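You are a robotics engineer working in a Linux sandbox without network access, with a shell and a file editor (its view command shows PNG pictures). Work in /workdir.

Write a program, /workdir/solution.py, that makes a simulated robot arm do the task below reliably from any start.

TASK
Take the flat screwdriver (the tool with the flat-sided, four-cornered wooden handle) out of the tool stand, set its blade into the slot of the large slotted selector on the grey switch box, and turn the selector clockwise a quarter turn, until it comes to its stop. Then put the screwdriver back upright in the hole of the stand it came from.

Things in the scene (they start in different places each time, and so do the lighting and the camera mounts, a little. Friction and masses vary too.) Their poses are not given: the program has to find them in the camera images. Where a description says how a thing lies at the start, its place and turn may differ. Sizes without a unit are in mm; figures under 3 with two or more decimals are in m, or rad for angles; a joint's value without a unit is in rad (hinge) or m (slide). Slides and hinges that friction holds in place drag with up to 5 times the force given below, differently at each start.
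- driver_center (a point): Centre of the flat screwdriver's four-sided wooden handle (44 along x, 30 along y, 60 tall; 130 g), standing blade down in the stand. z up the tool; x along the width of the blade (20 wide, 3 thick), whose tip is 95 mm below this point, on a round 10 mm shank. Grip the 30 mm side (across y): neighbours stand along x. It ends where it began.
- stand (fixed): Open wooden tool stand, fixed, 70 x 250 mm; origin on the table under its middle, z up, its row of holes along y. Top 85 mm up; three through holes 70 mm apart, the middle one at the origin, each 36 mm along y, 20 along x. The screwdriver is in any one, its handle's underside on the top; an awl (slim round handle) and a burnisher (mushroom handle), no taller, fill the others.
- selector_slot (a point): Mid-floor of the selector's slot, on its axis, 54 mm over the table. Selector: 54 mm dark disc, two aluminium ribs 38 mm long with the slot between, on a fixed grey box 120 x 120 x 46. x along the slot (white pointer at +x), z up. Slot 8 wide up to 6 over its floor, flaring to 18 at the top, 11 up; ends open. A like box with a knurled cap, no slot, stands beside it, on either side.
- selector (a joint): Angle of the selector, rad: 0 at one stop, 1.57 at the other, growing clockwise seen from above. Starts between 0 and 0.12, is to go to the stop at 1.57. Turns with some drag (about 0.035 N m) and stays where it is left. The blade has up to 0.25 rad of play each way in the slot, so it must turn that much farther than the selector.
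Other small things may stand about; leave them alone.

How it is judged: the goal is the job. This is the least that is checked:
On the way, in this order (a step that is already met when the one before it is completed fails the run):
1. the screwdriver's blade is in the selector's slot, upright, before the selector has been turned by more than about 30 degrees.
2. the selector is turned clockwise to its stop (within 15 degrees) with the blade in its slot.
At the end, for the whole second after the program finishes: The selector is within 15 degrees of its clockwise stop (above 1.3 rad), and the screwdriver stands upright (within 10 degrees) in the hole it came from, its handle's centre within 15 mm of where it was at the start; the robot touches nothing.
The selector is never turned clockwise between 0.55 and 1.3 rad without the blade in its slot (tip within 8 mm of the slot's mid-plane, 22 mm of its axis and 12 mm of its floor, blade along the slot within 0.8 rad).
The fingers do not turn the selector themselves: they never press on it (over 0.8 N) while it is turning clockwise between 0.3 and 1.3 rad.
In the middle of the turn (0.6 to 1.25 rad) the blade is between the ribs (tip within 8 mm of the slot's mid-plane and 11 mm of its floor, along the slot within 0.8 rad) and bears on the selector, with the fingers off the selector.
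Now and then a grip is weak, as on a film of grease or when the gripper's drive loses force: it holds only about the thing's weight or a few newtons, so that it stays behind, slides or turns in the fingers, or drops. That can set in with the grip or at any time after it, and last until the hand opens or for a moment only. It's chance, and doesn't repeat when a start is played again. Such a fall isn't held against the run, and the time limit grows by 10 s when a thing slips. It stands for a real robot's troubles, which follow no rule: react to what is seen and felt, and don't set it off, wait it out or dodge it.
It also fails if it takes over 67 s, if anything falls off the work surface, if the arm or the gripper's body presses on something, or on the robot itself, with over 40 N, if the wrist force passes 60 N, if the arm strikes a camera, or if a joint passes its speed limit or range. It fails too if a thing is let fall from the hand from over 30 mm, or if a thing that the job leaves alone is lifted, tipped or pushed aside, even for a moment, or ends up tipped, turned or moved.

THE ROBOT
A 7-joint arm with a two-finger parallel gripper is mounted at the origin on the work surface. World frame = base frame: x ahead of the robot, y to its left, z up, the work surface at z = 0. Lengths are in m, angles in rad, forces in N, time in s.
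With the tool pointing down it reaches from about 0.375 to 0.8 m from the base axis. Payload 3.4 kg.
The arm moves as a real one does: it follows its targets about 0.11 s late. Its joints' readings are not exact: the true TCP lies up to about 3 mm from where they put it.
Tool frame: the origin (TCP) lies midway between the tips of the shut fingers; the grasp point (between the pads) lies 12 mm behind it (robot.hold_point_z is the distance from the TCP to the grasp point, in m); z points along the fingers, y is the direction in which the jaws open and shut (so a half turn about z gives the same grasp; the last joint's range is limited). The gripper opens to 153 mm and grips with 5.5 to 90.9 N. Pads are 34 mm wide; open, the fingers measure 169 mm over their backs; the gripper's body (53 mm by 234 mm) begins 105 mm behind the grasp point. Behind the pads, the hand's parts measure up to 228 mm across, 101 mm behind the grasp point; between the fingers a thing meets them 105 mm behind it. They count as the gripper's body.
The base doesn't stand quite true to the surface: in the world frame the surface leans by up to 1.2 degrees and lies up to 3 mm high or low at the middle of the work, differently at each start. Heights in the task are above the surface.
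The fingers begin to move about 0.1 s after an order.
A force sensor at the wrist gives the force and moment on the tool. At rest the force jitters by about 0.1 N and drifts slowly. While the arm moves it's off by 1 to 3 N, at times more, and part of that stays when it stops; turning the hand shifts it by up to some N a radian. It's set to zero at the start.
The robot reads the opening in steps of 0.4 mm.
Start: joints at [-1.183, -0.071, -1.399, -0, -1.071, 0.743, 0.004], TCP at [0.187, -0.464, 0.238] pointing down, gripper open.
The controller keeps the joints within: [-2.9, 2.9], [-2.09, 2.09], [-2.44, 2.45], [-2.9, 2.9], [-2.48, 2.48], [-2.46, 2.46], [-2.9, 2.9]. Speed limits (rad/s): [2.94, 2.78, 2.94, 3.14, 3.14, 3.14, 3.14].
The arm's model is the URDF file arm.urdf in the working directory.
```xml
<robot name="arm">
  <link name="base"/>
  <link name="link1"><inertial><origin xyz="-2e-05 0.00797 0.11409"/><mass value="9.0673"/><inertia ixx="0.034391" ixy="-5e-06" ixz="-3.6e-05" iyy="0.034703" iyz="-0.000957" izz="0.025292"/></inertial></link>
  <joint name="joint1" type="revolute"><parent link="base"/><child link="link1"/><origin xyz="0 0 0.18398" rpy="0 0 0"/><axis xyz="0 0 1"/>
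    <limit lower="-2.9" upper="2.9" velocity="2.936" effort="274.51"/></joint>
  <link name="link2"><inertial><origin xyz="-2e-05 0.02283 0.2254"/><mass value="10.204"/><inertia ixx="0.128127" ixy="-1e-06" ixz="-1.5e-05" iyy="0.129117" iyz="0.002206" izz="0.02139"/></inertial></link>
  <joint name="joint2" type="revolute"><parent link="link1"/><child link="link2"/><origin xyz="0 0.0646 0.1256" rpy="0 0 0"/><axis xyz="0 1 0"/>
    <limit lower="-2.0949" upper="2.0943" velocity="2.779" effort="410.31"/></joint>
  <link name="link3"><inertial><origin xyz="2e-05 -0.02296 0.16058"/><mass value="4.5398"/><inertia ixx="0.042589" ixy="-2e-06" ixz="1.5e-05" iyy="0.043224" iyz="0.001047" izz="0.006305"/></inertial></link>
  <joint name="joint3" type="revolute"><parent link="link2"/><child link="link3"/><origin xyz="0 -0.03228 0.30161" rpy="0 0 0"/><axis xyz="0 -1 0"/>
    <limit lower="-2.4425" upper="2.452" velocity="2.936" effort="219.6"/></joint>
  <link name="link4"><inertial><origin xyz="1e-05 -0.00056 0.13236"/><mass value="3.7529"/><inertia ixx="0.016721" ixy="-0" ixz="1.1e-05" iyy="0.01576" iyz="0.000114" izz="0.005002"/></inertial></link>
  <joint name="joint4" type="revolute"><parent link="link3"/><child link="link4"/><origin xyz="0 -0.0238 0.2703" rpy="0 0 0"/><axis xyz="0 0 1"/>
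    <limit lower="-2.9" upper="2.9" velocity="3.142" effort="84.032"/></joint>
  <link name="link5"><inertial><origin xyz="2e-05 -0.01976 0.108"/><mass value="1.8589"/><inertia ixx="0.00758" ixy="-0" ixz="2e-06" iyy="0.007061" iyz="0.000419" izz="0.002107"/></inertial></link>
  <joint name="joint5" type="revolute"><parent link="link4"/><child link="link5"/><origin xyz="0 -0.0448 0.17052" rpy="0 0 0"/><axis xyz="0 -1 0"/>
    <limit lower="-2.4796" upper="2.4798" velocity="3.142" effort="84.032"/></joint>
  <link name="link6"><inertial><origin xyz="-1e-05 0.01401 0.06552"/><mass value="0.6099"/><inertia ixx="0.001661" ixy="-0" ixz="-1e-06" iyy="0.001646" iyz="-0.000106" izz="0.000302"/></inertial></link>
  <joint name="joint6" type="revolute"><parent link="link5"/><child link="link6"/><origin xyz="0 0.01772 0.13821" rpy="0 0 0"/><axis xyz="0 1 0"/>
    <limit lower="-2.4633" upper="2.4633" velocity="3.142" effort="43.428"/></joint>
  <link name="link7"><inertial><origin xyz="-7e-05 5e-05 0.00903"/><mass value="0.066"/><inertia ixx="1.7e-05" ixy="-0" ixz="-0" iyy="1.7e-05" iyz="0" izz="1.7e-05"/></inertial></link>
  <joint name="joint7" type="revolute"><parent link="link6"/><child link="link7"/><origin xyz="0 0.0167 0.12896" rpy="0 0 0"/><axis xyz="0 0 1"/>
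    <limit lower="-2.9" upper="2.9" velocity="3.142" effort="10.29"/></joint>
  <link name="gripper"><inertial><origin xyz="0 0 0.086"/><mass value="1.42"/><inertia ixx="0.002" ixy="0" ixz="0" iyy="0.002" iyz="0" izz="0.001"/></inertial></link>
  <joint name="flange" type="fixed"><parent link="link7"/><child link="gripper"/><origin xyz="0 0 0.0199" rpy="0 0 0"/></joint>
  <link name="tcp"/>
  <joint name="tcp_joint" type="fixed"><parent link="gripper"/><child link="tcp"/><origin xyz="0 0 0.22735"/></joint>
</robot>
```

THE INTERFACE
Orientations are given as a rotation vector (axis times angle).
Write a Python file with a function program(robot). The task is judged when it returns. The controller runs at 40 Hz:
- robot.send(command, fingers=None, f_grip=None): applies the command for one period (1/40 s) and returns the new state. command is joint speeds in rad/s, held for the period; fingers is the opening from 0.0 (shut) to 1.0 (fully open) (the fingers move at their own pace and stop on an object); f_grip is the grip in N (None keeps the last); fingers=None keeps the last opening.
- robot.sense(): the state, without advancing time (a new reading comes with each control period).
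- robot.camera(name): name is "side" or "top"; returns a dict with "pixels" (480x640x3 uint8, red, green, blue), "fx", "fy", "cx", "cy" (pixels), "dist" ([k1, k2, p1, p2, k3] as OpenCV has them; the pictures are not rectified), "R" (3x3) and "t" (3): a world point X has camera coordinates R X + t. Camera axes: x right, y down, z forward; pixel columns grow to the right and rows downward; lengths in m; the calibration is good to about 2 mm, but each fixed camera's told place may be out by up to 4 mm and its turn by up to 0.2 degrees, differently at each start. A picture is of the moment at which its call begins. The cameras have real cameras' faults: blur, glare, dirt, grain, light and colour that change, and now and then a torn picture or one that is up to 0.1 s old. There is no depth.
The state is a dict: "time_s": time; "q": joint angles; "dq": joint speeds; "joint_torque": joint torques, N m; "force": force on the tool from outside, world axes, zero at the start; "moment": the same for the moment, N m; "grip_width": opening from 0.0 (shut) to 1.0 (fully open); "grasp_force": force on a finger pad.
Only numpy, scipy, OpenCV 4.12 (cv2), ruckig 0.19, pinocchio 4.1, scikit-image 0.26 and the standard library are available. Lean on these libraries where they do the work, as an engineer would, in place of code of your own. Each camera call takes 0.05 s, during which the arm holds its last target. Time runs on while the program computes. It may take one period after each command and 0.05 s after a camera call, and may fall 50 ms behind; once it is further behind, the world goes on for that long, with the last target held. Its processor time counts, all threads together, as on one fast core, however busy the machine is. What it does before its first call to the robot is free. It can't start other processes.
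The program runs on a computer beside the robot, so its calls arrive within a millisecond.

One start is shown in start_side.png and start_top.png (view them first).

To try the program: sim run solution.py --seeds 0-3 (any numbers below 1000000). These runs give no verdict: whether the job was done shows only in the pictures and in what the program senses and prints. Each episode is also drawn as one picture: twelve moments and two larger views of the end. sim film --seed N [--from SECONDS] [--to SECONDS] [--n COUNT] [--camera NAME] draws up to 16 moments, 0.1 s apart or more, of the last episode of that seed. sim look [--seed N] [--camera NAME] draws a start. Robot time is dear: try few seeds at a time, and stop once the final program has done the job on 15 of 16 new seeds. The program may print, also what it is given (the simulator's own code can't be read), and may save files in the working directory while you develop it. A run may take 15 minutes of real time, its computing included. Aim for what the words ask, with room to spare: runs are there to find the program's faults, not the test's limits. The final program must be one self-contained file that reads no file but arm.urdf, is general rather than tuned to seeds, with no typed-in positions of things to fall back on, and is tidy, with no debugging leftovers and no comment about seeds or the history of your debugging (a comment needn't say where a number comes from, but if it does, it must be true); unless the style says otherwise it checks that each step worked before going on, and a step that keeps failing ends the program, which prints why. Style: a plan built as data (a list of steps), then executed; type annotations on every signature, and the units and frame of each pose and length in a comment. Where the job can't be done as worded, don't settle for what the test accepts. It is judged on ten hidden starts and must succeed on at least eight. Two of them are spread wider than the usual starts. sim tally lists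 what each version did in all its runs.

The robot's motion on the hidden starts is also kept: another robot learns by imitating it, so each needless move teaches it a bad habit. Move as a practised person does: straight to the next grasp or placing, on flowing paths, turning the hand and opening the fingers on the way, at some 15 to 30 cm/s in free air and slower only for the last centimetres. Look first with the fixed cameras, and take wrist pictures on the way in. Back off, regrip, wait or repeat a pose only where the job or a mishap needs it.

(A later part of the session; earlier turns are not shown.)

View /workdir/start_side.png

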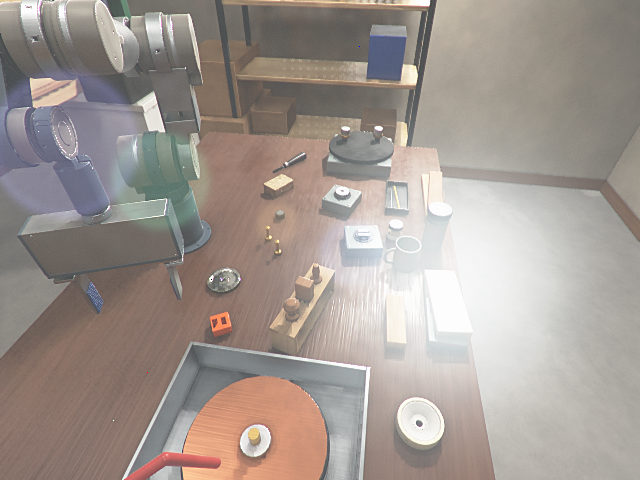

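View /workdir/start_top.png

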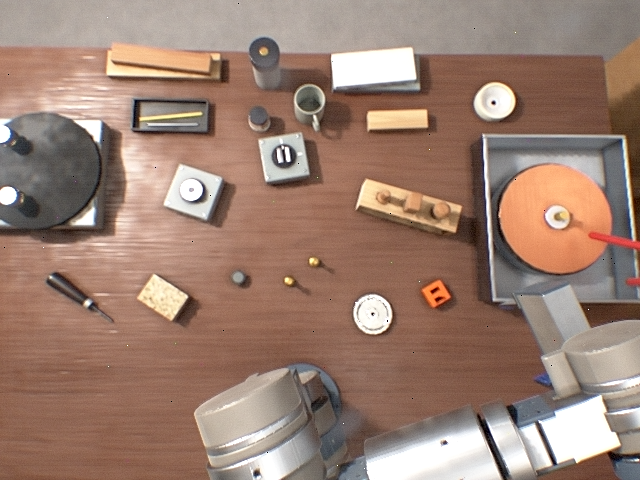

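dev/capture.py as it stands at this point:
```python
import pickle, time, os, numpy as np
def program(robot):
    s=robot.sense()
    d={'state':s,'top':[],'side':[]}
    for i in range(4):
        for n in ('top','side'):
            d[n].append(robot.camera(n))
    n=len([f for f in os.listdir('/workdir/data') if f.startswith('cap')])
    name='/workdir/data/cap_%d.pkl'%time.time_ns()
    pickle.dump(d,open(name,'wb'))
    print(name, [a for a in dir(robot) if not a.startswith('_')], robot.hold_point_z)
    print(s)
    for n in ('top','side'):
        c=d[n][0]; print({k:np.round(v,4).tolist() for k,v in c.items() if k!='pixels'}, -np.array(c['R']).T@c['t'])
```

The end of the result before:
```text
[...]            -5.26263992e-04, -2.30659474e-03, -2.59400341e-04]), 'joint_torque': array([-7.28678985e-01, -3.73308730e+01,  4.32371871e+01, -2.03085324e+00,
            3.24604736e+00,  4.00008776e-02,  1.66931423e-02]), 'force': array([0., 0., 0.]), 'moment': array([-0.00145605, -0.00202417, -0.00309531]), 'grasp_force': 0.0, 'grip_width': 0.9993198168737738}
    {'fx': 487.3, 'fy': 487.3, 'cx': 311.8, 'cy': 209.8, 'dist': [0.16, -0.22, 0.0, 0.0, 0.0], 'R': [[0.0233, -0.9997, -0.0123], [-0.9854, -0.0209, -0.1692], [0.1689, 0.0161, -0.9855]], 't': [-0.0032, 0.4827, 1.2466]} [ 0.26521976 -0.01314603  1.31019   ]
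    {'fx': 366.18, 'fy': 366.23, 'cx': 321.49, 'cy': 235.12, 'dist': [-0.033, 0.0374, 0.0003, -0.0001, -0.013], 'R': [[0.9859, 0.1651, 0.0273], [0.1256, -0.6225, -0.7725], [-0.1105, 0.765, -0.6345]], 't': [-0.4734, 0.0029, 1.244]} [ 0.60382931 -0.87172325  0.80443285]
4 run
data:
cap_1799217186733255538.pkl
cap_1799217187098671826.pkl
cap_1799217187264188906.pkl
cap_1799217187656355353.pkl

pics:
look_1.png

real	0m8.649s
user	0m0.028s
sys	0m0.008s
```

```bash
cd /workdir; sed -i '/print(s)/,$d' dev/capture.py; sed -i 's/print(name.*/print(name)/' dev/capture.py
mv data/cap_1799217187656355353.pkl data/s0.pkl; mv data/cap_1799217186733255538.pkl data/s1.pkl; mv data/cap_1799217187264188906.pkl data/s2.pkl; mv data/cap_1799217187098671826.pkl data/s3.pkl
cat > dev/grab.sh <<'E'
sim run dev/capture.py --seeds $1 | awk '/^seed/{s=$2; sub(":","",s)} /cap_/{print "mv",$1,"/workdir/data/s" s ".pkl"}' | sh
E
sh dev/grab.sh 4-23; ls data
cat > dev/mont.py <<'E'
import pickle,cv2,numpy as np,sys
a,b=int(sys.argv[1]),int(sys.argv[2])
for n,crop in(('top',(slice(60,340),slice(110,510))),('side',(slice(130,410),slice(150,550)))):
    ims=[]
    for s in range(a,b):
        d=pickle.load(open(f'data/s{s}.pkl','rb'))
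        im=d[n][0]['pixels'][crop][...,::-1].copy(); cv2.putText(im,str(s),(3,15),0,.5,(0,255,0),1)
        ims.append(im)
    cv2.imwrite(f'pics/m_{n}.png',np.vstack([np.hstack(ims[i:i+4]) for i in range(0,len(ims),4)]))
E
python dev/mont.py 0 16
```

View /workdir/pics/m_top.png

View /workdir/pics/m_side.png

```text
s0.pkl
s1.pkl
s10.pkl
s11.pkl
s12.pkl
s13.pkl
s14.pkl
s15.pkl
s16.pkl
s17.pkl
s18.pkl
s19.pkl
s2.pkl
s20.pkl
s21.pkl
s22.pkl
s23.pkl
s3.pkl
s4.pkl
s5.pkl
s6.pkl
s7.pkl
s8.pkl
s9.pkl
```

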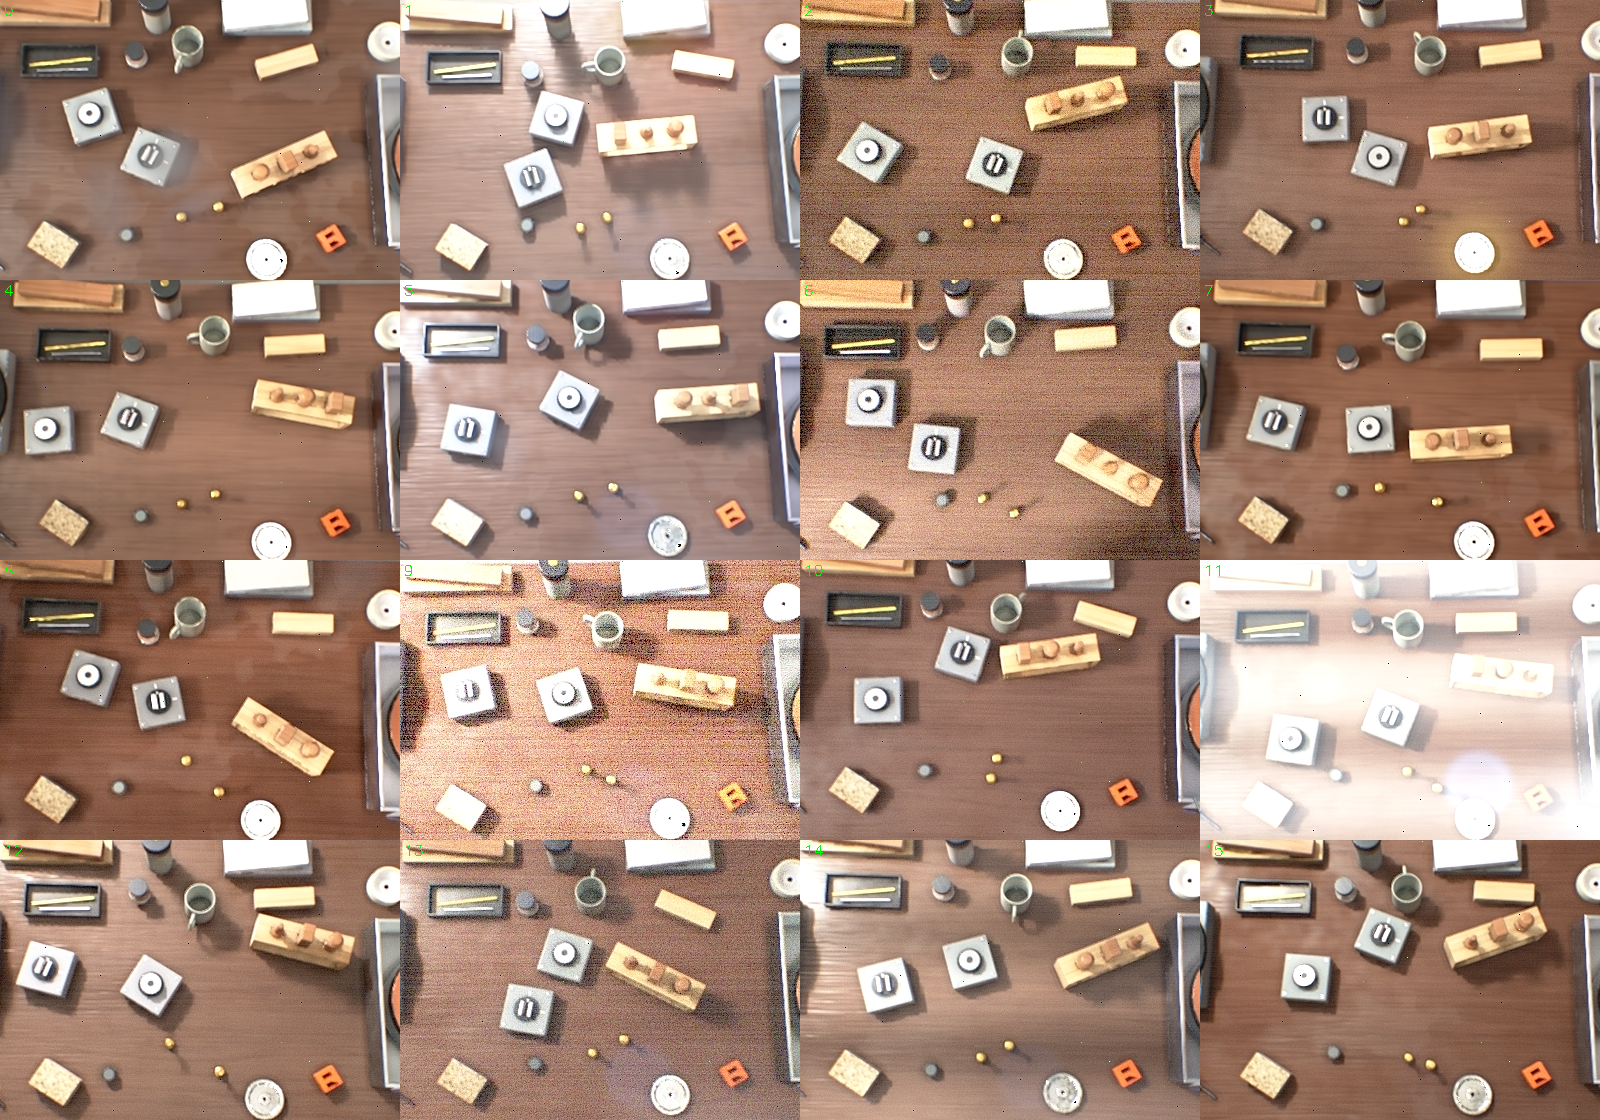

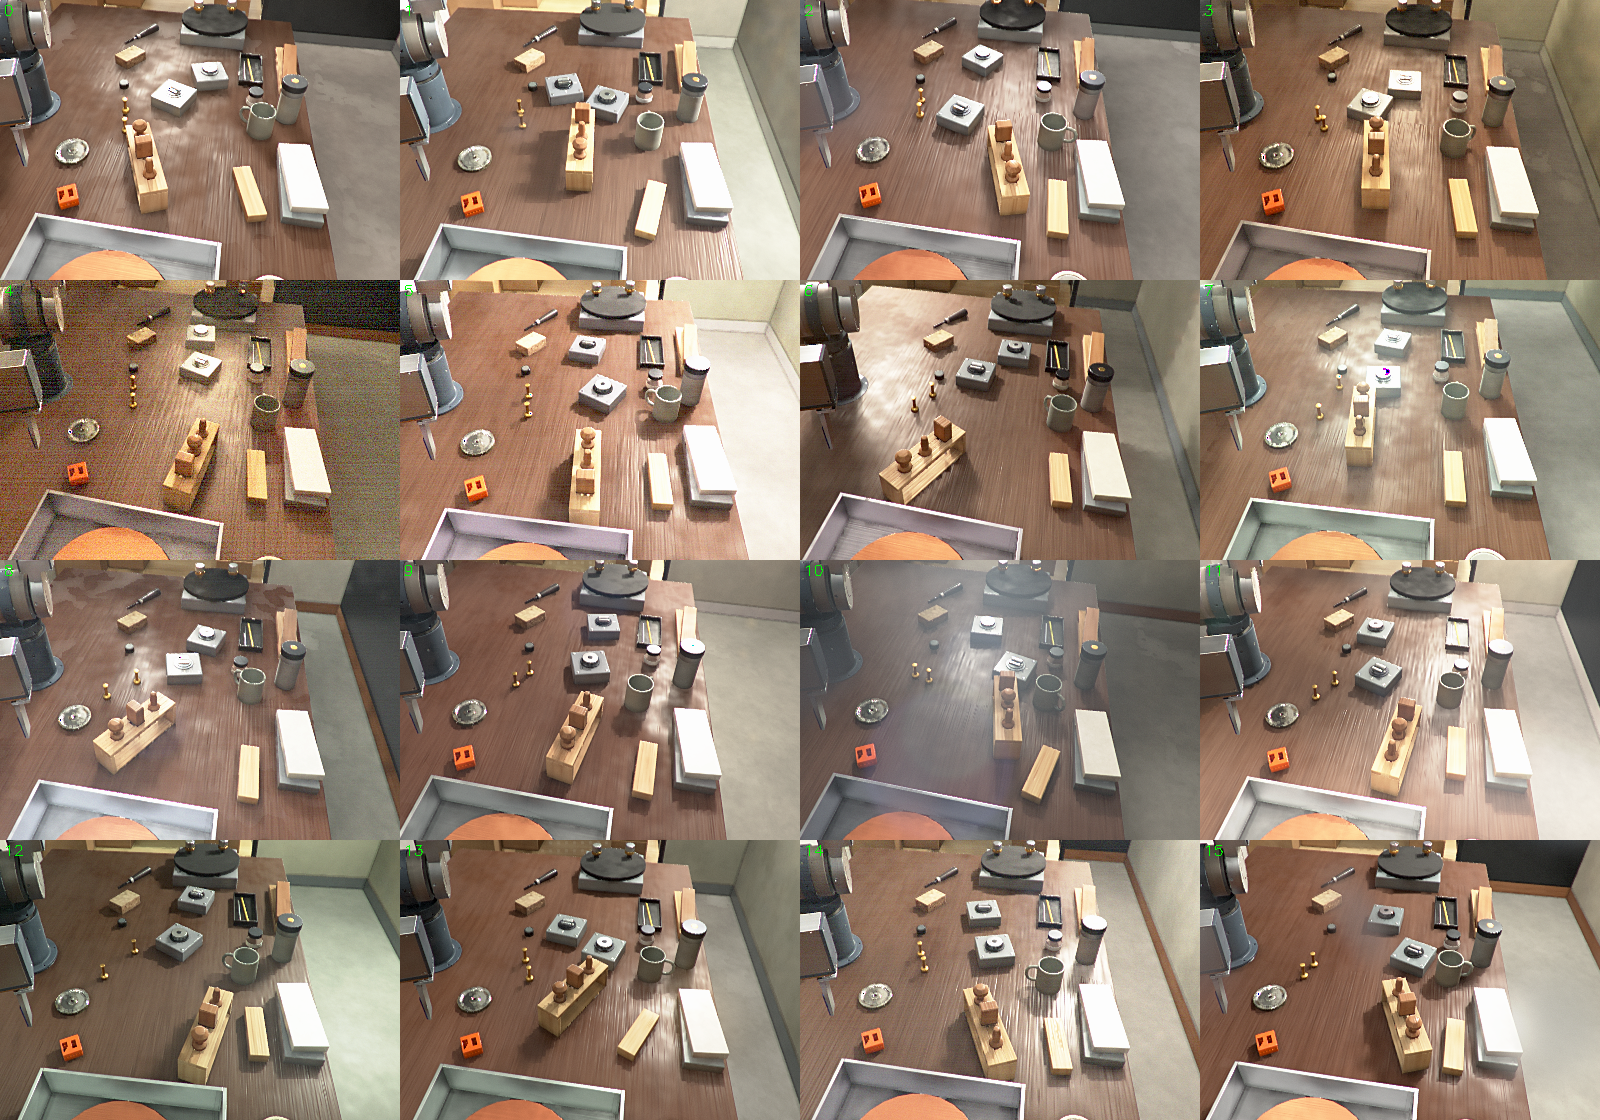

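```bash
cd /workdir; cat > dev/z.py <<'E'
import pickle,cv2,numpy as np,sys
def crop(s,n,x,y,w,h,k):
    d=pickle.load(open(f'data/s{s}.pkl','rb'))
    im=np.mean([c['pixels'] for c in d[n]],0).astype(np.uint8)[...,::-1]
    return cv2.resize(im[y:y+h,x:x+w],None,fx=k,fy=k,interpolation=cv2.INTER_CUBIC)
a=[crop(3,'top',200,140,260,120,6),crop(12,'top',210,120,260,120,6)]
cv2.imwrite('pics/z1.png',np.vstack(a))
a=[crop(6,'side',220,170,180,190,4),crop(8,'side',220,170,180,190,4)];b=[crop(12,'side',260,170,180,210,4),crop(13,'side',250,170,180,210,4)]
cv2.imwrite('pics/z2.png',np.vstack([np.hstack(a),np.hstack(b)]))
E
python dev/z.py
```

View /workdir/pics/z1.png

View /workdir/pics/z2.png

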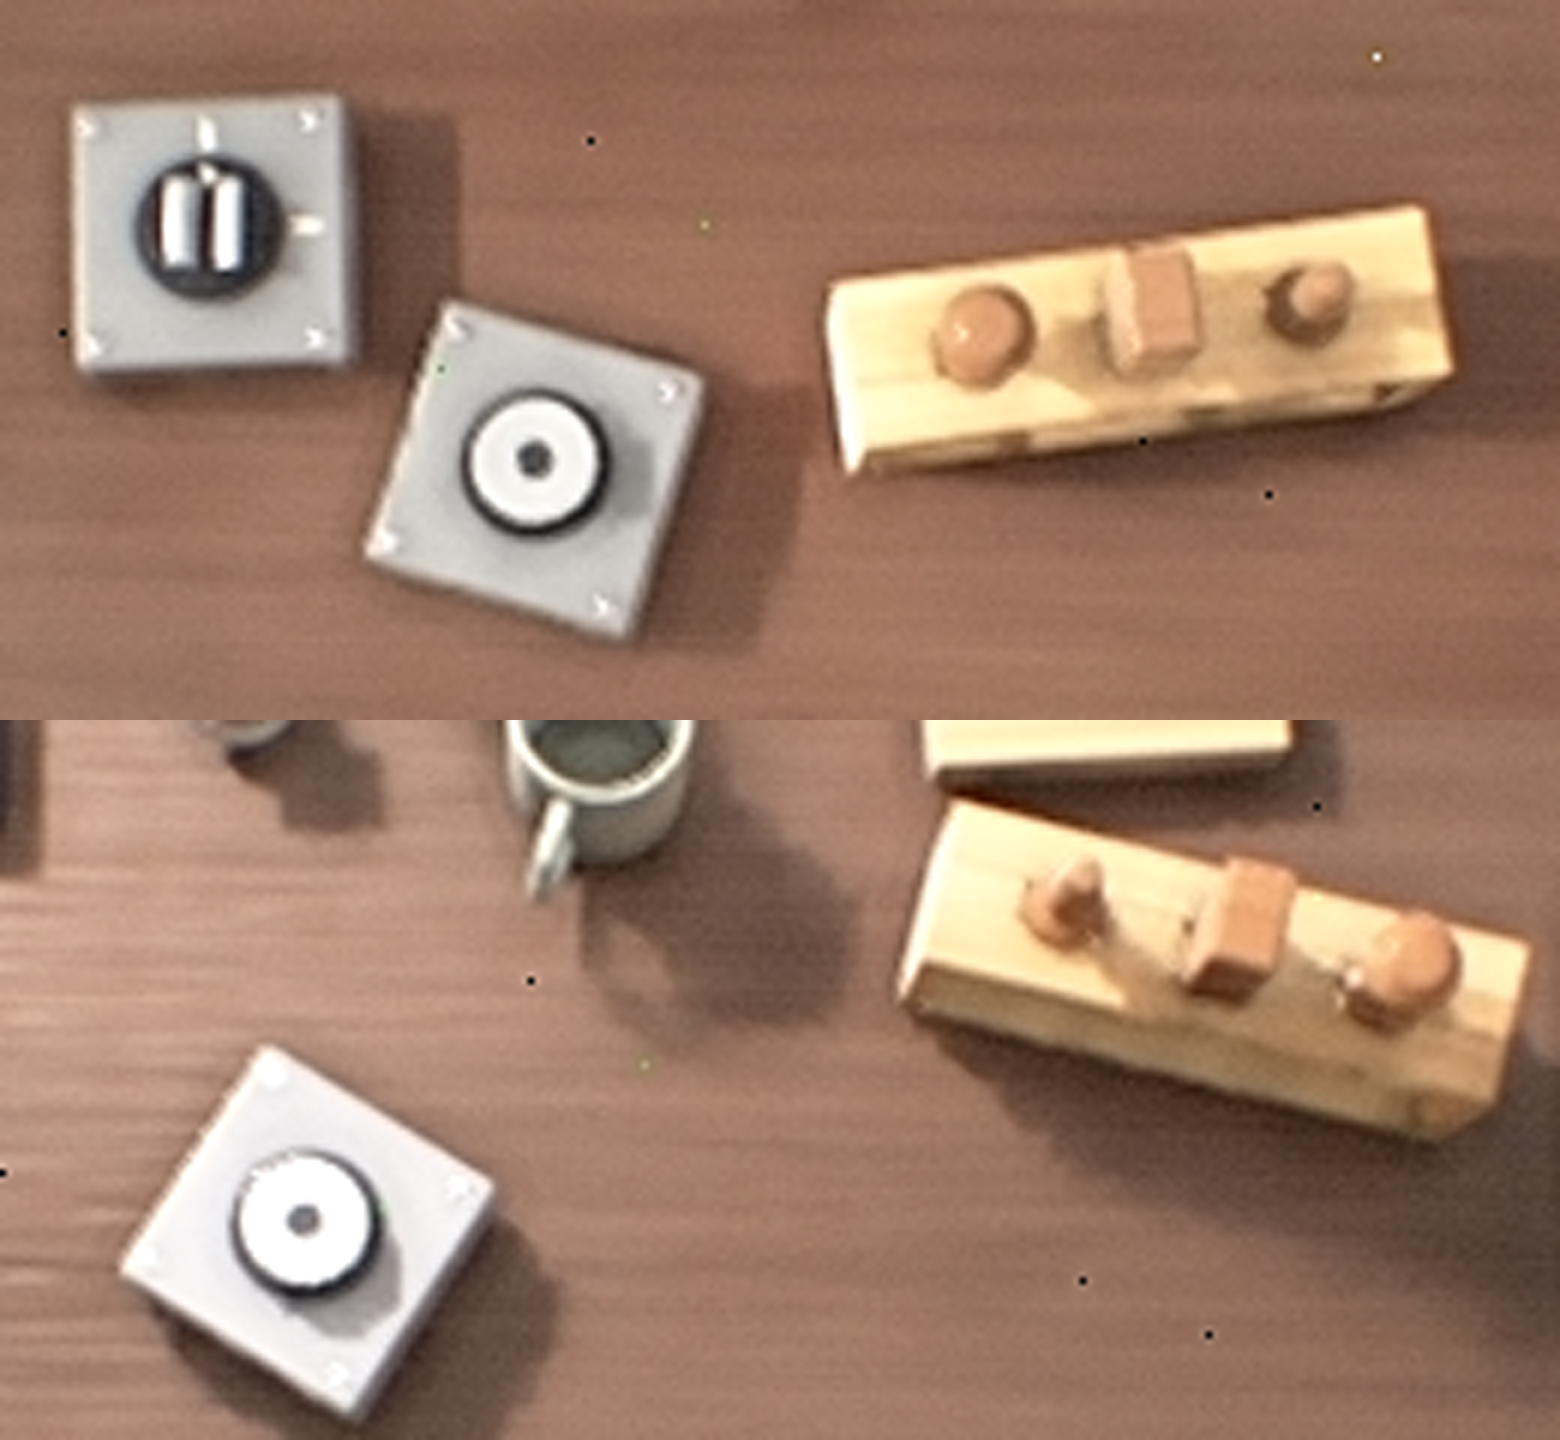

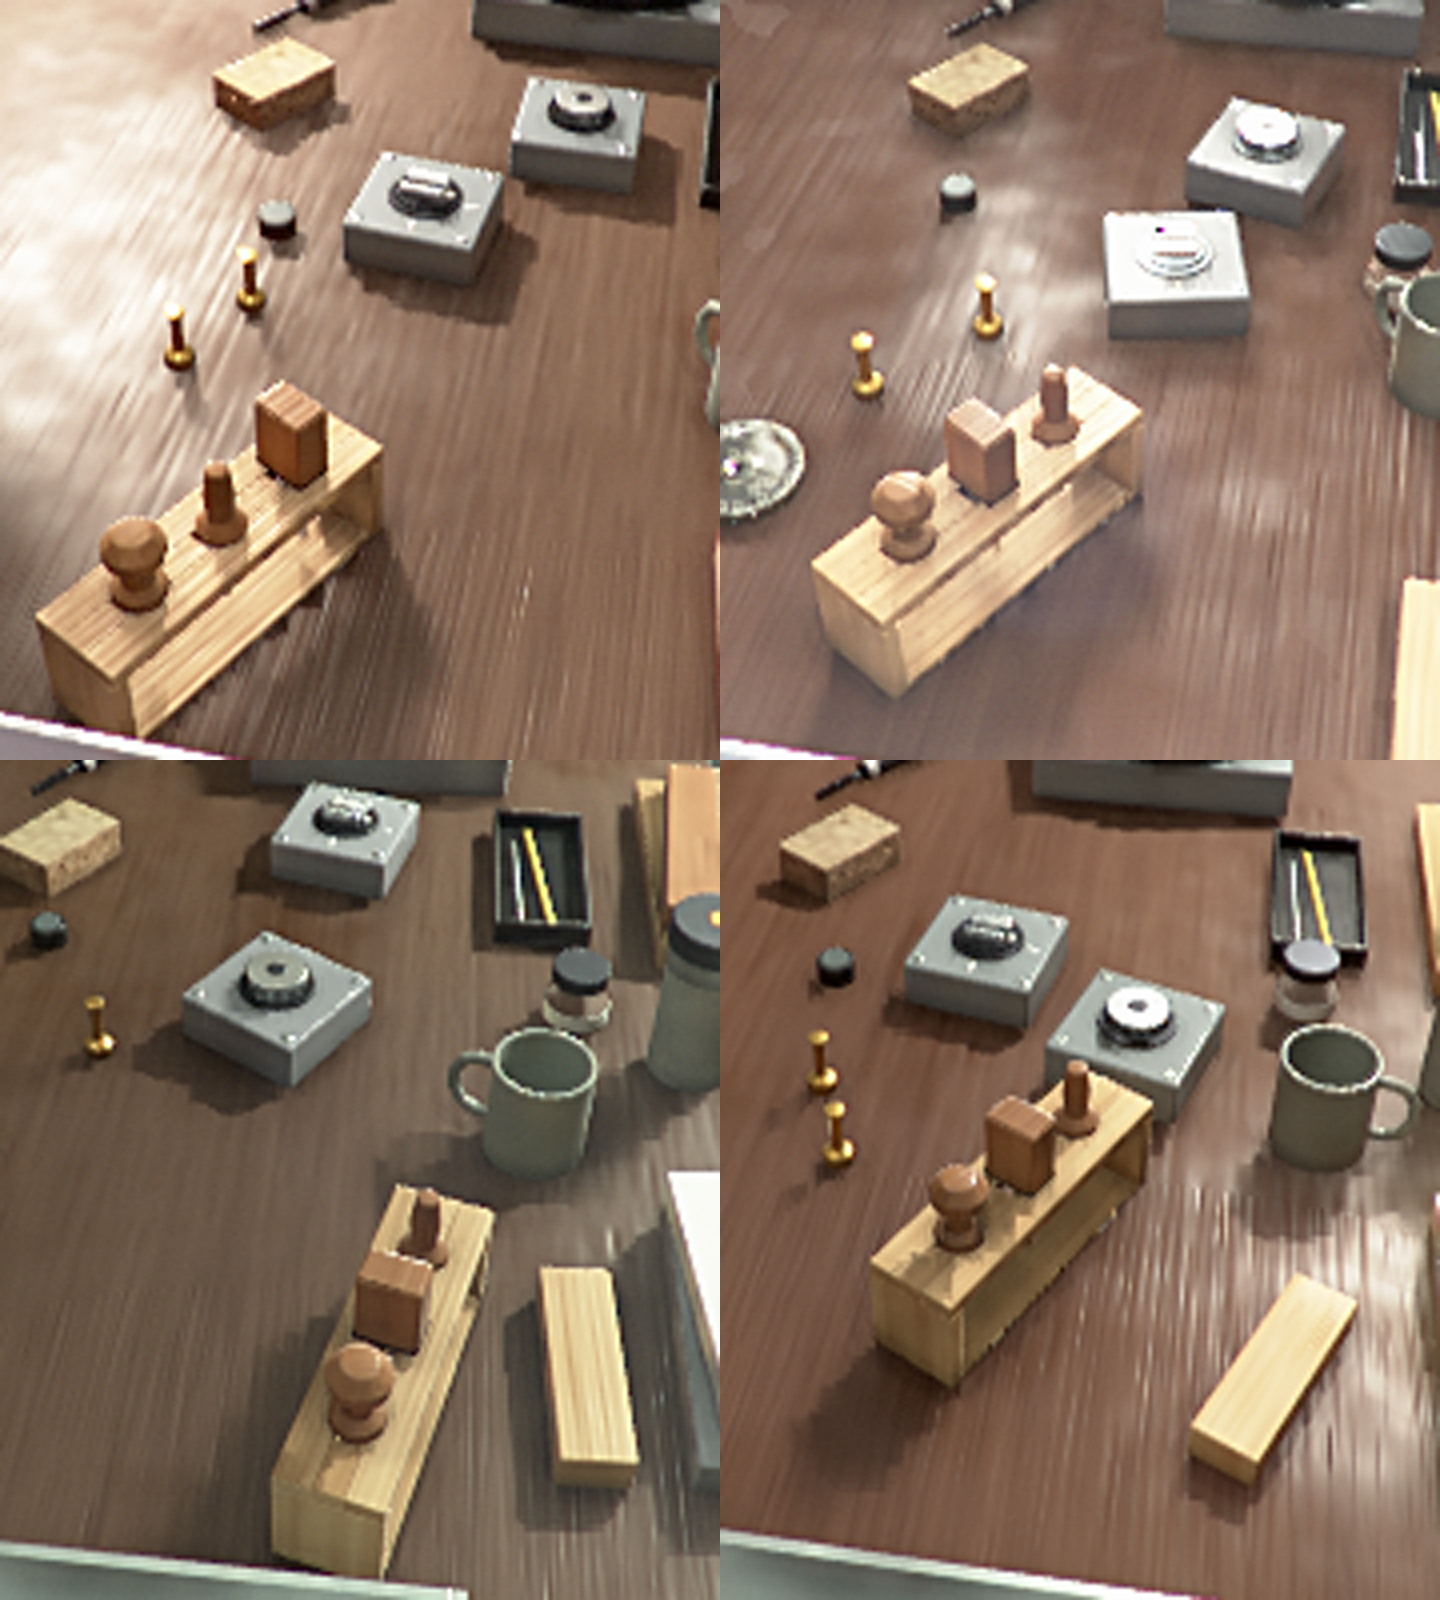

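```bash
cd /workdir; cat > dev/vis.py <<'E'
from __future__ import annotations
import itertools
from dataclasses import dataclass
import cv2
import numpy as np
from numpy.typing import NDArray
Array = NDArray[np.float64]
cv2.setNumThreads(1)

STAND_SIZE = (0.070, 0.250, 0.085)
HOLE_PITCH = 0.070
HANDLE_SIZE = (0.044, 0.030, 0.060)
BOX_SIZE = (0.120, 0.120, 0.046)
DISC_RADIUS = 0.027
SLOT_FLOOR = 0.054
RIB_HEIGHT = 0.011
REACH=(0.33,0.84)

def rot_z(a):
    c,s=np.cos(a),np.sin(a)
    return np.array([[c,-s,0],[s,c,0],[0,0,1.]])

class View:
    def __init__(self, shots):
        c=shots[0]
        self.R=np.array(c['R'],float); self.t=np.array(c['t'],float)
        self.f=np.array([c['fx'],c['fy']]); self.c=np.array([c['cx'],c['cy']]); self.dist=np.array(c['dist'],float)
        img=np.mean([s['pixels'] for s in shots],0,dtype=np.float32)
        med=cv2.medianBlur(img,3)
        k=np.ones((3,3),np.uint8);k[1,1]=0
        self.image=np.clip(img,cv2.erode(img,k),cv2.dilate(img,k))
        sm=cv2.GaussianBlur(self.image,(0,0),0.6)
        gx=cv2.Scharr(sm,-1,1,0,scale=1/32); gy=cv2.Scharr(sm,-1,0,1,scale=1/32)
        one=np.ones((1,3),np.float32)
        J=cv2.merge([cv2.transform(p,one) for p in (gx*gx,gx*gy,gy*gy)])
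        mag=np.sqrt(J[...,0]+J[...,2])
        local=cv2.blur(mag,(31,31))+2.0
        self.tensor=J/(local**2)[...,None]
    @property
    def eye(self): return -self.R.T@self.t
    def project(self,P):
        X=P@self.R.T+self.t
        x,y=X[...,0]/X[...,2],X[...,1]/X[...,2]
        k1,k2,p1,p2,k3=self.dist
        r2=np.minimum(x*x+y*y,1.2); g=1+r2*(k1+r2*(k2+r2*k3))
        return np.stack([x*g+2*p1*x*y+p2*(r2+2*x*x),y*g+p1*(r2+2*y*y)+2*p2*x*y],-1)*self.f+self.c
    def sample(self,img,uv):
        return cv2.remap(img,uv.astype(np.float32),None,cv2.INTER_LINEAR)
    def edge_strength(self,uv,tan):
        J=self.sample(self.tensor,uv)
        tx,ty=tan[...,0],tan[...,1]
        across=np.sqrt(np.maximum(J[...,0]*ty*ty-2*J[...,1]*tx*ty+J[...,2]*tx*tx,0))
        along=np.sqrt(np.maximum(J[...,0]*tx*tx+2*J[...,1]*tx*ty+J[...,2]*ty*ty,0))
        d=across-along
        return d/(np.abs(d)+1.5)

def cuboid_edges(size,z0,eye,step,base=True):
    """eye in object frame"""
    half=np.array(size)/2; mid=np.array([0,0,z0+half[2]]); rel=eye-mid
    pts,dirs=[],[]
    for a in range(3):
        b,c=(a+1)%3,(a+2)%3
        for sb,sc in itertools.product((-1,1),repeat=2):
            if sb*rel[b]<=half[b] and sc*rel[c]<=half[c]: continue
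            n=max(3,int(size[a]/step))
            p=np.zeros((n,3)); p[:,a]=((np.arange(n)+.5)/n-.5)*size[a]*0.94; p[:,b]=sb*half[b]; p[:,c]=sc*half[c]
            if not base and p[:,2].max()<half[2]*0.999: continue
            pts.append(p+mid); dirs.append(np.tile(np.eye(3)[a],(n,1)))
    return np.vstack(pts),np.vstack(dirs)
def circle_edges(r,z,n):
    a=np.arange(n)*2*np.pi/n
    return np.c_[r*np.cos(a),r*np.sin(a),np.full(n,z)],np.c_[-np.sin(a),np.cos(a),np.zeros(n)]
def join(*es): return np.vstack([e[0] for e in es]),np.vstack([e[1] for e in es])
def stand_model(eye): return cuboid_edges(STAND_SIZE,0,eye,0.008)
def box_model(eye): return join(cuboid_edges(BOX_SIZE,0,eye,0.008),circle_edges(DISC_RADIUS,SLOT_FLOOR-0.002,32))
def handle_model(eye): return cuboid_edges(HANDLE_SIZE,STAND_SIZE[2],eye,0.004)

def place(p,poses,move=True):
    c,s=np.cos(poses[:,2:3]),np.sin(poses[:,2:3])
    o=poses if move else np.zeros_like(poses)
    return np.stack([c*p[:,0]-s*p[:,1]+o[:,0:1],s*p[:,0]+c*p[:,1]+o[:,1:2],np.broadcast_to(p[:,2],(len(poses),len(p)))],-1)
def score(view,model,poses):
    ref=poses.mean(0)
    p,d=model(rot_z(-ref[2])@(view.eye-[ref[0],ref[1],0]))
    P=place(p,poses); uv=view.project(P)
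    r=ref[None]; tan=view.project(place(p+1e-3*d,r))-view.project(place(p,r))
    tan/=np.linalg.norm(tan,axis=-1,keepdims=True)
    return view.edge_strength(uv,tan).mean(1)
def fit(fn,pose,span,levels=4,first=5):
    span=np.array(span,float); n=first
    for _ in range(levels):
        g=np.array(list(itertools.product(*[np.linspace(-s,s,n) if s else [0] for s in span])))+pose
        sc=fn(g); pose=g[sc.argmax()]; span=span*1.2/(n-1); n=3
    return pose,float(sc.max())

CELL=0.003
def candidates(view,size,period,count,disc=False):
    xs=np.arange(0.2,0.95,CELL); ys=np.arange(-0.65,0.65,CELL)
    X,Y=np.meshgrid(xs,ys)
    P=np.stack([X,Y,np.full_like(X,size[2])],-1)
    uv=view.project(P)
    mid=P[len(ys)//2,len(xs)//2]
    best=np.full(X.shape,-1,np.float32); arg=np.zeros(X.shape,np.float32)
    J=view.sample(view.tensor,uv)
    Jxx,Jxy,Jyy=cv2.split(J)
    for a in np.arange(-period/2,period/2,np.radians(4)):
        R=rot_z(a)
        t=view.project(mid+1e-3*R[:,0])-view.project(mid); tx,ty=(t/np.linalg.norm(t)).tolist()
        q=Jxx*(ty*ty)-Jxy*(2*tx*ty)+Jyy*(tx*tx)
        d=cv2.sqrt(np.maximum(q,0))-cv2.sqrt(np.maximum(Jxx+Jyy-q,0))
        e=cv2.GaussianBlur(d/(np.abs(d)+1.5),(3,3),0.8)
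        pad=50; e=cv2.copyMakeBorder(e,pad,pad,pad,pad,cv2.BORDER_CONSTANT)
        p,dd=cuboid_edges(size,0,np.array([0,0,9.]),0.012)
        tot=np.zeros(X.shape,np.float32)
        for (i,j,_),k in zip(np.rint(p@R.T/CELL).astype(int)+pad,dd):
            w=e[j:j+len(ys),i:i+len(xs)]
            if k[0]: tot+=w
            else: tot-=w
        tot/=len(p)
        m=tot>best; best[m]=tot[m]; arg[m]=a
    r=np.hypot(X,Y); best[(r<REACH[0])|(r>REACH[1])]=-1
    out=[]
    for _ in range(count):
        j,i=np.unravel_index(best.argmax(),best.shape)
        out.append((np.array([xs[i],ys[j],arg[j,i]]),best[j,i]))
        cv2.circle(best,(int(i),int(j)),8,-1,-1)
    return out
E
cat > dev/t1.py <<'E'
import sys,pickle,time; sys.path.insert(0,'dev')
from vis import *
np.set_printoptions(precision=4,suppress=True,linewidth=200)
res={}
for s in range(24):
    d=pickle.load(open(f'data/s{s}.pkl','rb'))
    t0=time.process_time()
    top,side=View(d['top']),View(d['side'])
    t1=time.process_time()
    print('seed',s)
    for nm,size,per,model in(('stand',STAND_SIZE,np.pi,stand_model),('box',BOX_SIZE,np.pi/2,box_model)):
        L=[]
        for p,sc in candidates(top,size,per,5):
            p,a=fit(lambda g:score(top,model,g),p,(.005,.005,.05),5)
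            q,b=fit(lambda g:score(side,model,g),p,(.012,.018,0),5,9)
            L.append((a+b,p,q,sc,a,b))
        L.sort(key=lambda x:-x[0]); res[s,nm]=L
        for l in L[:2+(nm=='box')]: print('  ',nm,l[1],(l[2]-l[1])[:2]*1000,np.round(l[3:],2))
    print('   t',t1-t0,time.process_time()-t1)
pickle.dump(res,open('data/res.pkl','wb'))
E
python dev/t1.py
```

```text
seed 0
   stand [ 0.4629 -0.2261  0.4068] [-3.72   -0.3888] [0.54 0.66 0.52]
   stand [ 0.4688 -0.2401  0.3976] [-9.432  12.9168] [0.42 0.48 0.53]
   box [0.6006 0.2714 0.337 ] [-11.568   8.352] [0.64 0.57 0.37]
   box [ 0.4896  0.1168 -0.4084] [-7.8   -1.728] [0.62 0.52 0.39]
   box [0.5833 0.2646 0.3343] [ 6.    14.148] [0.32 0.31 0.38]
   t 0.06970783999999997 0.20433329
seed 1
   stand [ 0.5373 -0.1195  0.068 ] [  4.632 -13.5  ] [0.4  0.53 0.59]
   stand [ 0.4536 -0.1345  0.0851] [11.28   4.608] [0.3  0.25 0.19]
   box [0.4377 0.1769 0.3684] [  5.352 -16.2  ] [0.64 0.53 0.41]
   box [ 0.5961  0.1132 -0.2713] [  6.3888 -10.8   ] [0.61 0.53 0.3 ]
   box [0.4156 0.1696 0.3289] [15.9168 18.108 ] [0.33 0.27 0.26]
   t 0.02799691000000004 0.19761571
seed 2
   stand [ 0.6345 -0.2131  0.2672] [-1.8    -1.2168] [0.47 0.58 0.5 ]
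   stand [ 0.6308 -0.1962  0.2603] [  2.1792 -18.    ] [0.38 0.4  0.51]
   box [ 0.4965  0.329  -0.5167] [-3.6912  1.728 ] [0.61 0.59 0.37]
   box [ 0.4683 -0.0009 -0.3307] [-2.1792 -1.2312] [0.64 0.55 0.35]
   box [ 0.4495  0.0064 -0.3239] [15.9168 -8.6112] [0.29 0.24 0.35]
   t 0.018739320000000004 0.20387476000000004
seed 3
   stand [ 0.5203 -0.1915  0.1564] [ 0.6912 -0.3888] [0.5  0.59 0.54]
   stand [ 0.5165 -0.1671  0.1528] [  4.8    -23.8752] [0.35 0.38 0.54]
   box [ 0.4619  0.067  -0.2541] [ 2.6112 -3.528 ] [0.6  0.63 0.34]
   box [0.567  0.2172 0.0656] [-3.3888 -6.228 ] [0.62 0.45 0.44]
   box [0.5473 0.2138 0.0741] [15.9168 -2.88  ] [0.31 0.27 0.44]
   t 0.01743530999999998 0.1946825099999998
seed 4
   stand [ 0.5795 -0.2605 -0.1863] [0.     0.5832] [0.5  0.61 0.42]
   stand [ 0.5824 -0.2443 -0.1773] [ -3.3888 -16.92  ] [0.34 0.38 0.42]
   box [ 0.5355  0.1957 -0.3644] [-1.5408 -1.2312] [0.63 0.48 0.42]
   box [0.5042 0.4082 0.1029] [-2.7408 -0.5832] [0.61 0.52 0.37]
   box [0.4873 0.4052 0.095 ] [14.88   8.028] [0.31 0.25 0.37]
   t 0.01825770999999987 0.19991153000000006
seed 5
   stand [ 0.5604 -0.2902  0.0621] [2.568 7.272] [0.5  0.61 0.56]
   stand [ 0.563  -0.334   0.0545] [ 3.3888 -0.5832] [0.39 0.33 0.42]
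   box [ 0.5805  0.0682 -0.4833] [0.     2.3112] [0.64 0.58 0.39]
   box [ 0.5016  0.3315 -0.1943] [-6.     1.728] [0.6  0.46 0.36]
   box [ 0.5653  0.0745 -0.444 ] [12.9792 -4.8888] [0.31 0.32 0.39]
   t 0.01884727999999991 0.20663567000000005
seed 6
   stand [ 0.4091 -0.2881 -0.4916] [0.     5.9688] [0.37 0.58 0.38]
   stand [ 0.562  -0.5005 -1.5608] [-4.152  15.8832] [0.28 0.17 0.32]
   box [ 0.5802  0.3252 -0.0085] [ 2.6112 -3.528 ] [0.59 0.56 0.36]
   box [ 0.4574  0.1574 -0.1167] [3.8208 0.972 ] [0.62 0.55 0.36]
   box [ 0.2743  0.3303 -0.6436] [10.632 14.472] [0.32 0.22 0.22]
   t 0.02212874999999981 0.20284808900000018
seed 7
   stand [ 0.4668 -0.141   0.0765] [-2.1792 -2.2032] [0.57 0.6  0.47]
   stand [ 0.463  -0.1035  0.0851] [ -0.72   -21.1752] [0.4  0.4  0.41]
   box [0.5043 0.0904 0.105 ] [-4.8912  4.1112] [0.62 0.61 0.26]
   box [ 0.5145  0.3392 -0.2137] [-4.5888  6.3   ] [0.63 0.49 0.36]
   box [ 0.505   0.2973 -0.2093] [-0.768  23.8752] [0.34 0.27 0.18]
   t 0.019110860000000063 0.20175528999999992
seed 8
   stand [ 0.437  -0.2297 -0.5554] [-1.632 -2.448] [0.49 0.64 0.46]
   stand [ 0.4527 -0.2041 -0.5418] [-14.8368 -23.8752] [0.32 0.39 0.37]
   box [0.5235 0.089  0.2216] [-2.7408 -9.3888] [0.62 0.52 0.45]
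   box [ 0.5818  0.271  -0.2749] [-3.2592 -8.352 ] [0.57 0.58 0.36]
   box [0.5023 0.0851 0.2204] [15.9168 -3.1752] [0.3  0.19 0.43]
   t 0.023508759999999906 0.20273079999999988
seed 9
   stand [ 0.568  -0.2273 -0.1927] [-8.1792 -1.62  ] [0.5  0.57 0.53]
   stand [ 0.5642 -0.2441 -0.1778] [-5.3088 14.148 ] [0.36 0.33 0.55]
   box [0.5565 0.0872 0.3322] [-10.5408   1.728 ] [0.59 0.58 0.36]
   box [0.5711 0.3409 0.2414] [-7.5888 -9.    ] [0.6  0.42 0.39]
   box [0.5799 0.3024 0.1664] [-15.9168  23.8752] [0.29 0.23 0.37]
   t 0.016863080000000252 0.20495838999999982
seed 10
   stand [ 0.6282 -0.1418  0.1528] [0.9792 2.448 ] [0.57 0.62 0.49]
   stand [ 0.6237 -0.1119  0.1555] [  5.0592 -23.8752] [0.4  0.38 0.48]
   box [0.5023 0.3062 0.066 ] [-5.6112 10.728 ] [0.65 0.57 0.44]
   box [ 0.6337  0.0873 -0.2813] [-3.      5.7312] [0.62 0.49 0.29]
   box [ 0.6163  0.0912 -0.2903] [14.1888  1.08  ] [0.31 0.25 0.29]
   t 0.025011539999999943 0.1986916299999999
seed 11
   stand [ 0.5897 -0.2549 -0.1441] [ 3.648  -2.2968] [0.4  0.52 0.46]
   stand [ 0.662  -0.2613 -0.1137] [  6.3312 -14.148 ] [0.36 0.27 0.17]
   box [ 0.4252  0.2902 -0.1571] [7.4112 0.    ] [0.57 0.54 0.38]
   box [ 0.4845  0.0336 -0.3644] [ 4.08 -1.08] [0.59 0.53 0.35]
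   box [ 0.4629 -0.0185 -0.3505] [13.8   21.672] [0.36 0.28 0.22]
   t 0.018737020000000104 0.20189621000000013
seed 12
   stand [ 0.6339 -0.2758 -0.2565] [-6.648   5.0832] [0.43 0.52 0.52]
   stand [ 0.6399 -0.2536 -0.2443] [-12.72  -17.028] [0.32 0.34 0.53]
   box [ 0.5165  0.1168 -0.5531] [-7.632  0.648] [0.65 0.61 0.42]
   box [ 0.5565  0.3895 -0.2769] [-9.9792 -9.5832] [0.6  0.48 0.38]
   box [ 0.5016  0.1248 -0.5216] [ 7.08  -6.228] [0.34 0.28 0.41]
   t 0.024113139999999866 0.2043874400000001
seed 13
   stand [ 0.5285 -0.1445 -0.4842] [-7.1088 -0.972 ] [0.52 0.56 0.37]
   stand [ 0.5136 -0.1724 -0.4878] [ 0.432  12.9168] [0.37 0.38 0.26]
   box [ 0.4499  0.1923 -0.2019] [-8.6112 -3.852 ] [0.63 0.5  0.38]
   box [ 0.5961  0.0912 -0.3249] [-5.352  2.052] [0.62 0.57 0.3 ]
   box [ 0.4315  0.1938 -0.1688] [ 9.3888 -5.5368] [0.29 0.26 0.39]
   t 0.016896470000000274 0.19860644999999977
seed 14
   stand [ 0.576  -0.2855  0.4144] [ 0.     -1.0368] [0.48 0.59 0.44]
   stand [ 0.5689 -0.2693  0.4144] [  7.152  -17.4168] [0.4  0.45 0.44]
   box [0.5562 0.0708 0.33  ] [ 0.9792 -7.7688] [0.65 0.6  0.34]
   box [0.4877 0.2898 0.315 ] [  1.92   -20.1168] [0.62 0.44 0.37]
   box [0.495  0.2653 0.2946] [-4.4112  4.5   ] [0.33 0.26 0.38]
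   t 0.018446860000000065 0.20715252000000017
seed 15
   stand [ 0.6302 -0.2355  0.3524] [ 0.72 -5.58] [0.45 0.61 0.5 ]
   stand [ 0.7366 -0.309  -0.0135] [12.2592  0.    ] [0.34 0.24 0.22]
   box [ 0.5225  0.2629 -0.069 ] [-1.8    -0.5832] [0.64 0.53 0.37]
   box [ 0.6397  0.0616 -0.3575] [ -2.6112 -11.1168] [0.63 0.44 0.38]
   box [ 0.6223  0.0663 -0.3293] [ 14.88 -15.3 ] [0.34 0.27 0.37]
   t 0.01860470999999997 0.1925167799999996
seed 16
   stand [ 0.4564 -0.2793 -0.2226] [0.2592 5.5368] [0.49 0.57 0.44]
   stand [ 0.4626 -0.2543 -0.2247] [ -6.   -19.08] [0.4  0.37 0.44]
   box [0.4917 0.0485 0.3753] [-0.72   2.052] [0.61 0.62 0.4 ]
   box [ 0.5727  0.2323 -0.1253] [-3.648  -2.9448] [0.62 0.44 0.41]
   box [0.4836 0.0647 0.4026] [  5.568  -14.0832] [0.29 0.22 0.39]
   t 0.016001769999999915 0.19209750999999997
seed 17
   stand [ 0.347  -0.3145 -0.9069] [ 4.848 -9.   ] [0.42 0.61 0.32]
   stand [ 0.7062 -0.3039  0.0365] [ 11.88 -20.7 ] [0.35 0.24 0.21]
   box [0.4419 0.2727 0.3349] [ 1.8 -7.2] [0.66 0.59 0.39]
   box [ 0.5051  0.0412 -0.1033] [ 4.08 -4.5 ] [0.62 0.56 0.35]
   box [ 0.4903  0.0425 -0.1036] [15.9168 -6.12  ] [0.34 0.28 0.33]
   t 0.02008832000000016 0.19346162999999983
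seed 18
   stand [ 0.5672 -0.1477  0.8727] [0.3888 8.4168] [0.5  0.58 0.43]
   stand [ 0.5533 -0.1368  0.8784] [14.1888 -2.7   ] [0.39 0.42 0.43]
   box [0.4842 0.0577 0.1594] [-1.632  7.272] [0.66 0.62 0.33]
   box [ 0.5562  0.3435 -0.3531] [-3.3888  6.7032] [0.6  0.47 0.4 ]
   box [0.5007 0.0598 0.1045] [-15.9168   7.2   ] [0.31 0.29 0.29]
   t 0.017553320000000205 0.1941210299999998
seed 19
   stand [ 0.4349 -0.1782  0.2661] [-1.632  -6.1632] [0.6  0.62 0.54]
   stand [ 0.4303 -0.1592  0.2633] [  2.88   -23.8752] [0.41 0.43 0.54]
   box [ 0.4777  0.046  -0.2519] [ 0.     -1.4688] [0.62 0.64 0.33]
   box [ 0.5261  0.2095 -0.3475] [-2.6112 -3.0312] [0.66 0.51 0.41]
   box [ 0.5127  0.1683 -0.2863] [ 5.8368 23.8752] [0.4  0.31 0.22]
   t 0.02348430000000068 0.20210341999999937
seed 20
   stand [ 0.4612 -0.1335  0.337 ] [-0.432  1.728] [0.54 0.61 0.47]
   stand [ 0.4518 -0.1055  0.3292] [  9.2688 -23.8752] [0.38 0.41 0.47]
   box [0.4785 0.1011 0.296 ] [ 2.0592 -5.148 ] [0.65 0.65 0.28]
   box [0.4307 0.279  0.0129] [  2.568  -14.0832] [0.66 0.51 0.42]
   box [ 0.4282  0.2334 -0.0671] [ 4.8912 23.8752] [0.33 0.29 0.29]
   t 0.016701979999999672 0.19010353999999996
seed 21
   stand [ 0.6146 -0.2447  0.5568] [-6.3888 -3.2688] [0.48 0.62 0.43]
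   stand [ 0.6051 -0.2296  0.5578] [  3.3888 -18.5832] [0.42 0.46 0.43]
   box [ 0.44   -0.005  -0.3185] [-6.432 -8.028] [0.65 0.59 0.39]
   box [ 0.5195  0.2905 -0.3659] [ -5.1792 -15.552 ] [0.66 0.6  0.34]
   box [ 0.5085  0.2571 -0.3081] [ 5.6112 18.972 ] [0.34 0.29 0.33]
   t 0.017516199999999316 0.19031022000000064
seed 22
   stand [ 0.6147 -0.2509  0.0957] [-0.9792 -0.648 ] [0.34 0.52 0.57]
   stand [ 0.5966 -0.2461  0.1229] [14.4912 15.9912] [0.32 0.26 0.5 ]
   box [0.5241 0.1033 0.2202] [-3.648  2.052] [0.63 0.65 0.43]
   box [0.531  0.3049 0.1343] [-1.1088 -9.    ] [0.63 0.52 0.45]
   box [0.5053 0.0995 0.208 ] [15.528  5.58 ] [0.32 0.31 0.43]
   t 0.018827909999999726 0.1891569190000002
seed 23
   stand [ 0.6031 -0.2304 -0.1941] [-6.9792  5.0832] [0.44 0.59 0.5 ]
   stand [ 0.7687 -0.2071 -0.0167] [ 7.2    11.3832] [0.31 0.23 0.24]
   box [ 0.5393  0.2661 -0.1538] [-7.92  -3.528] [0.64 0.56 0.37]
   box [ 0.6094  0.003  -0.3103] [-6.648   3.0312] [0.63 0.53 0.32]
   box [ 0.5923  0.0076 -0.2977] [11.28  -2.052] [0.35 0.27 0.32]
   t 0.015722779999999936 0.19140476000000017
```

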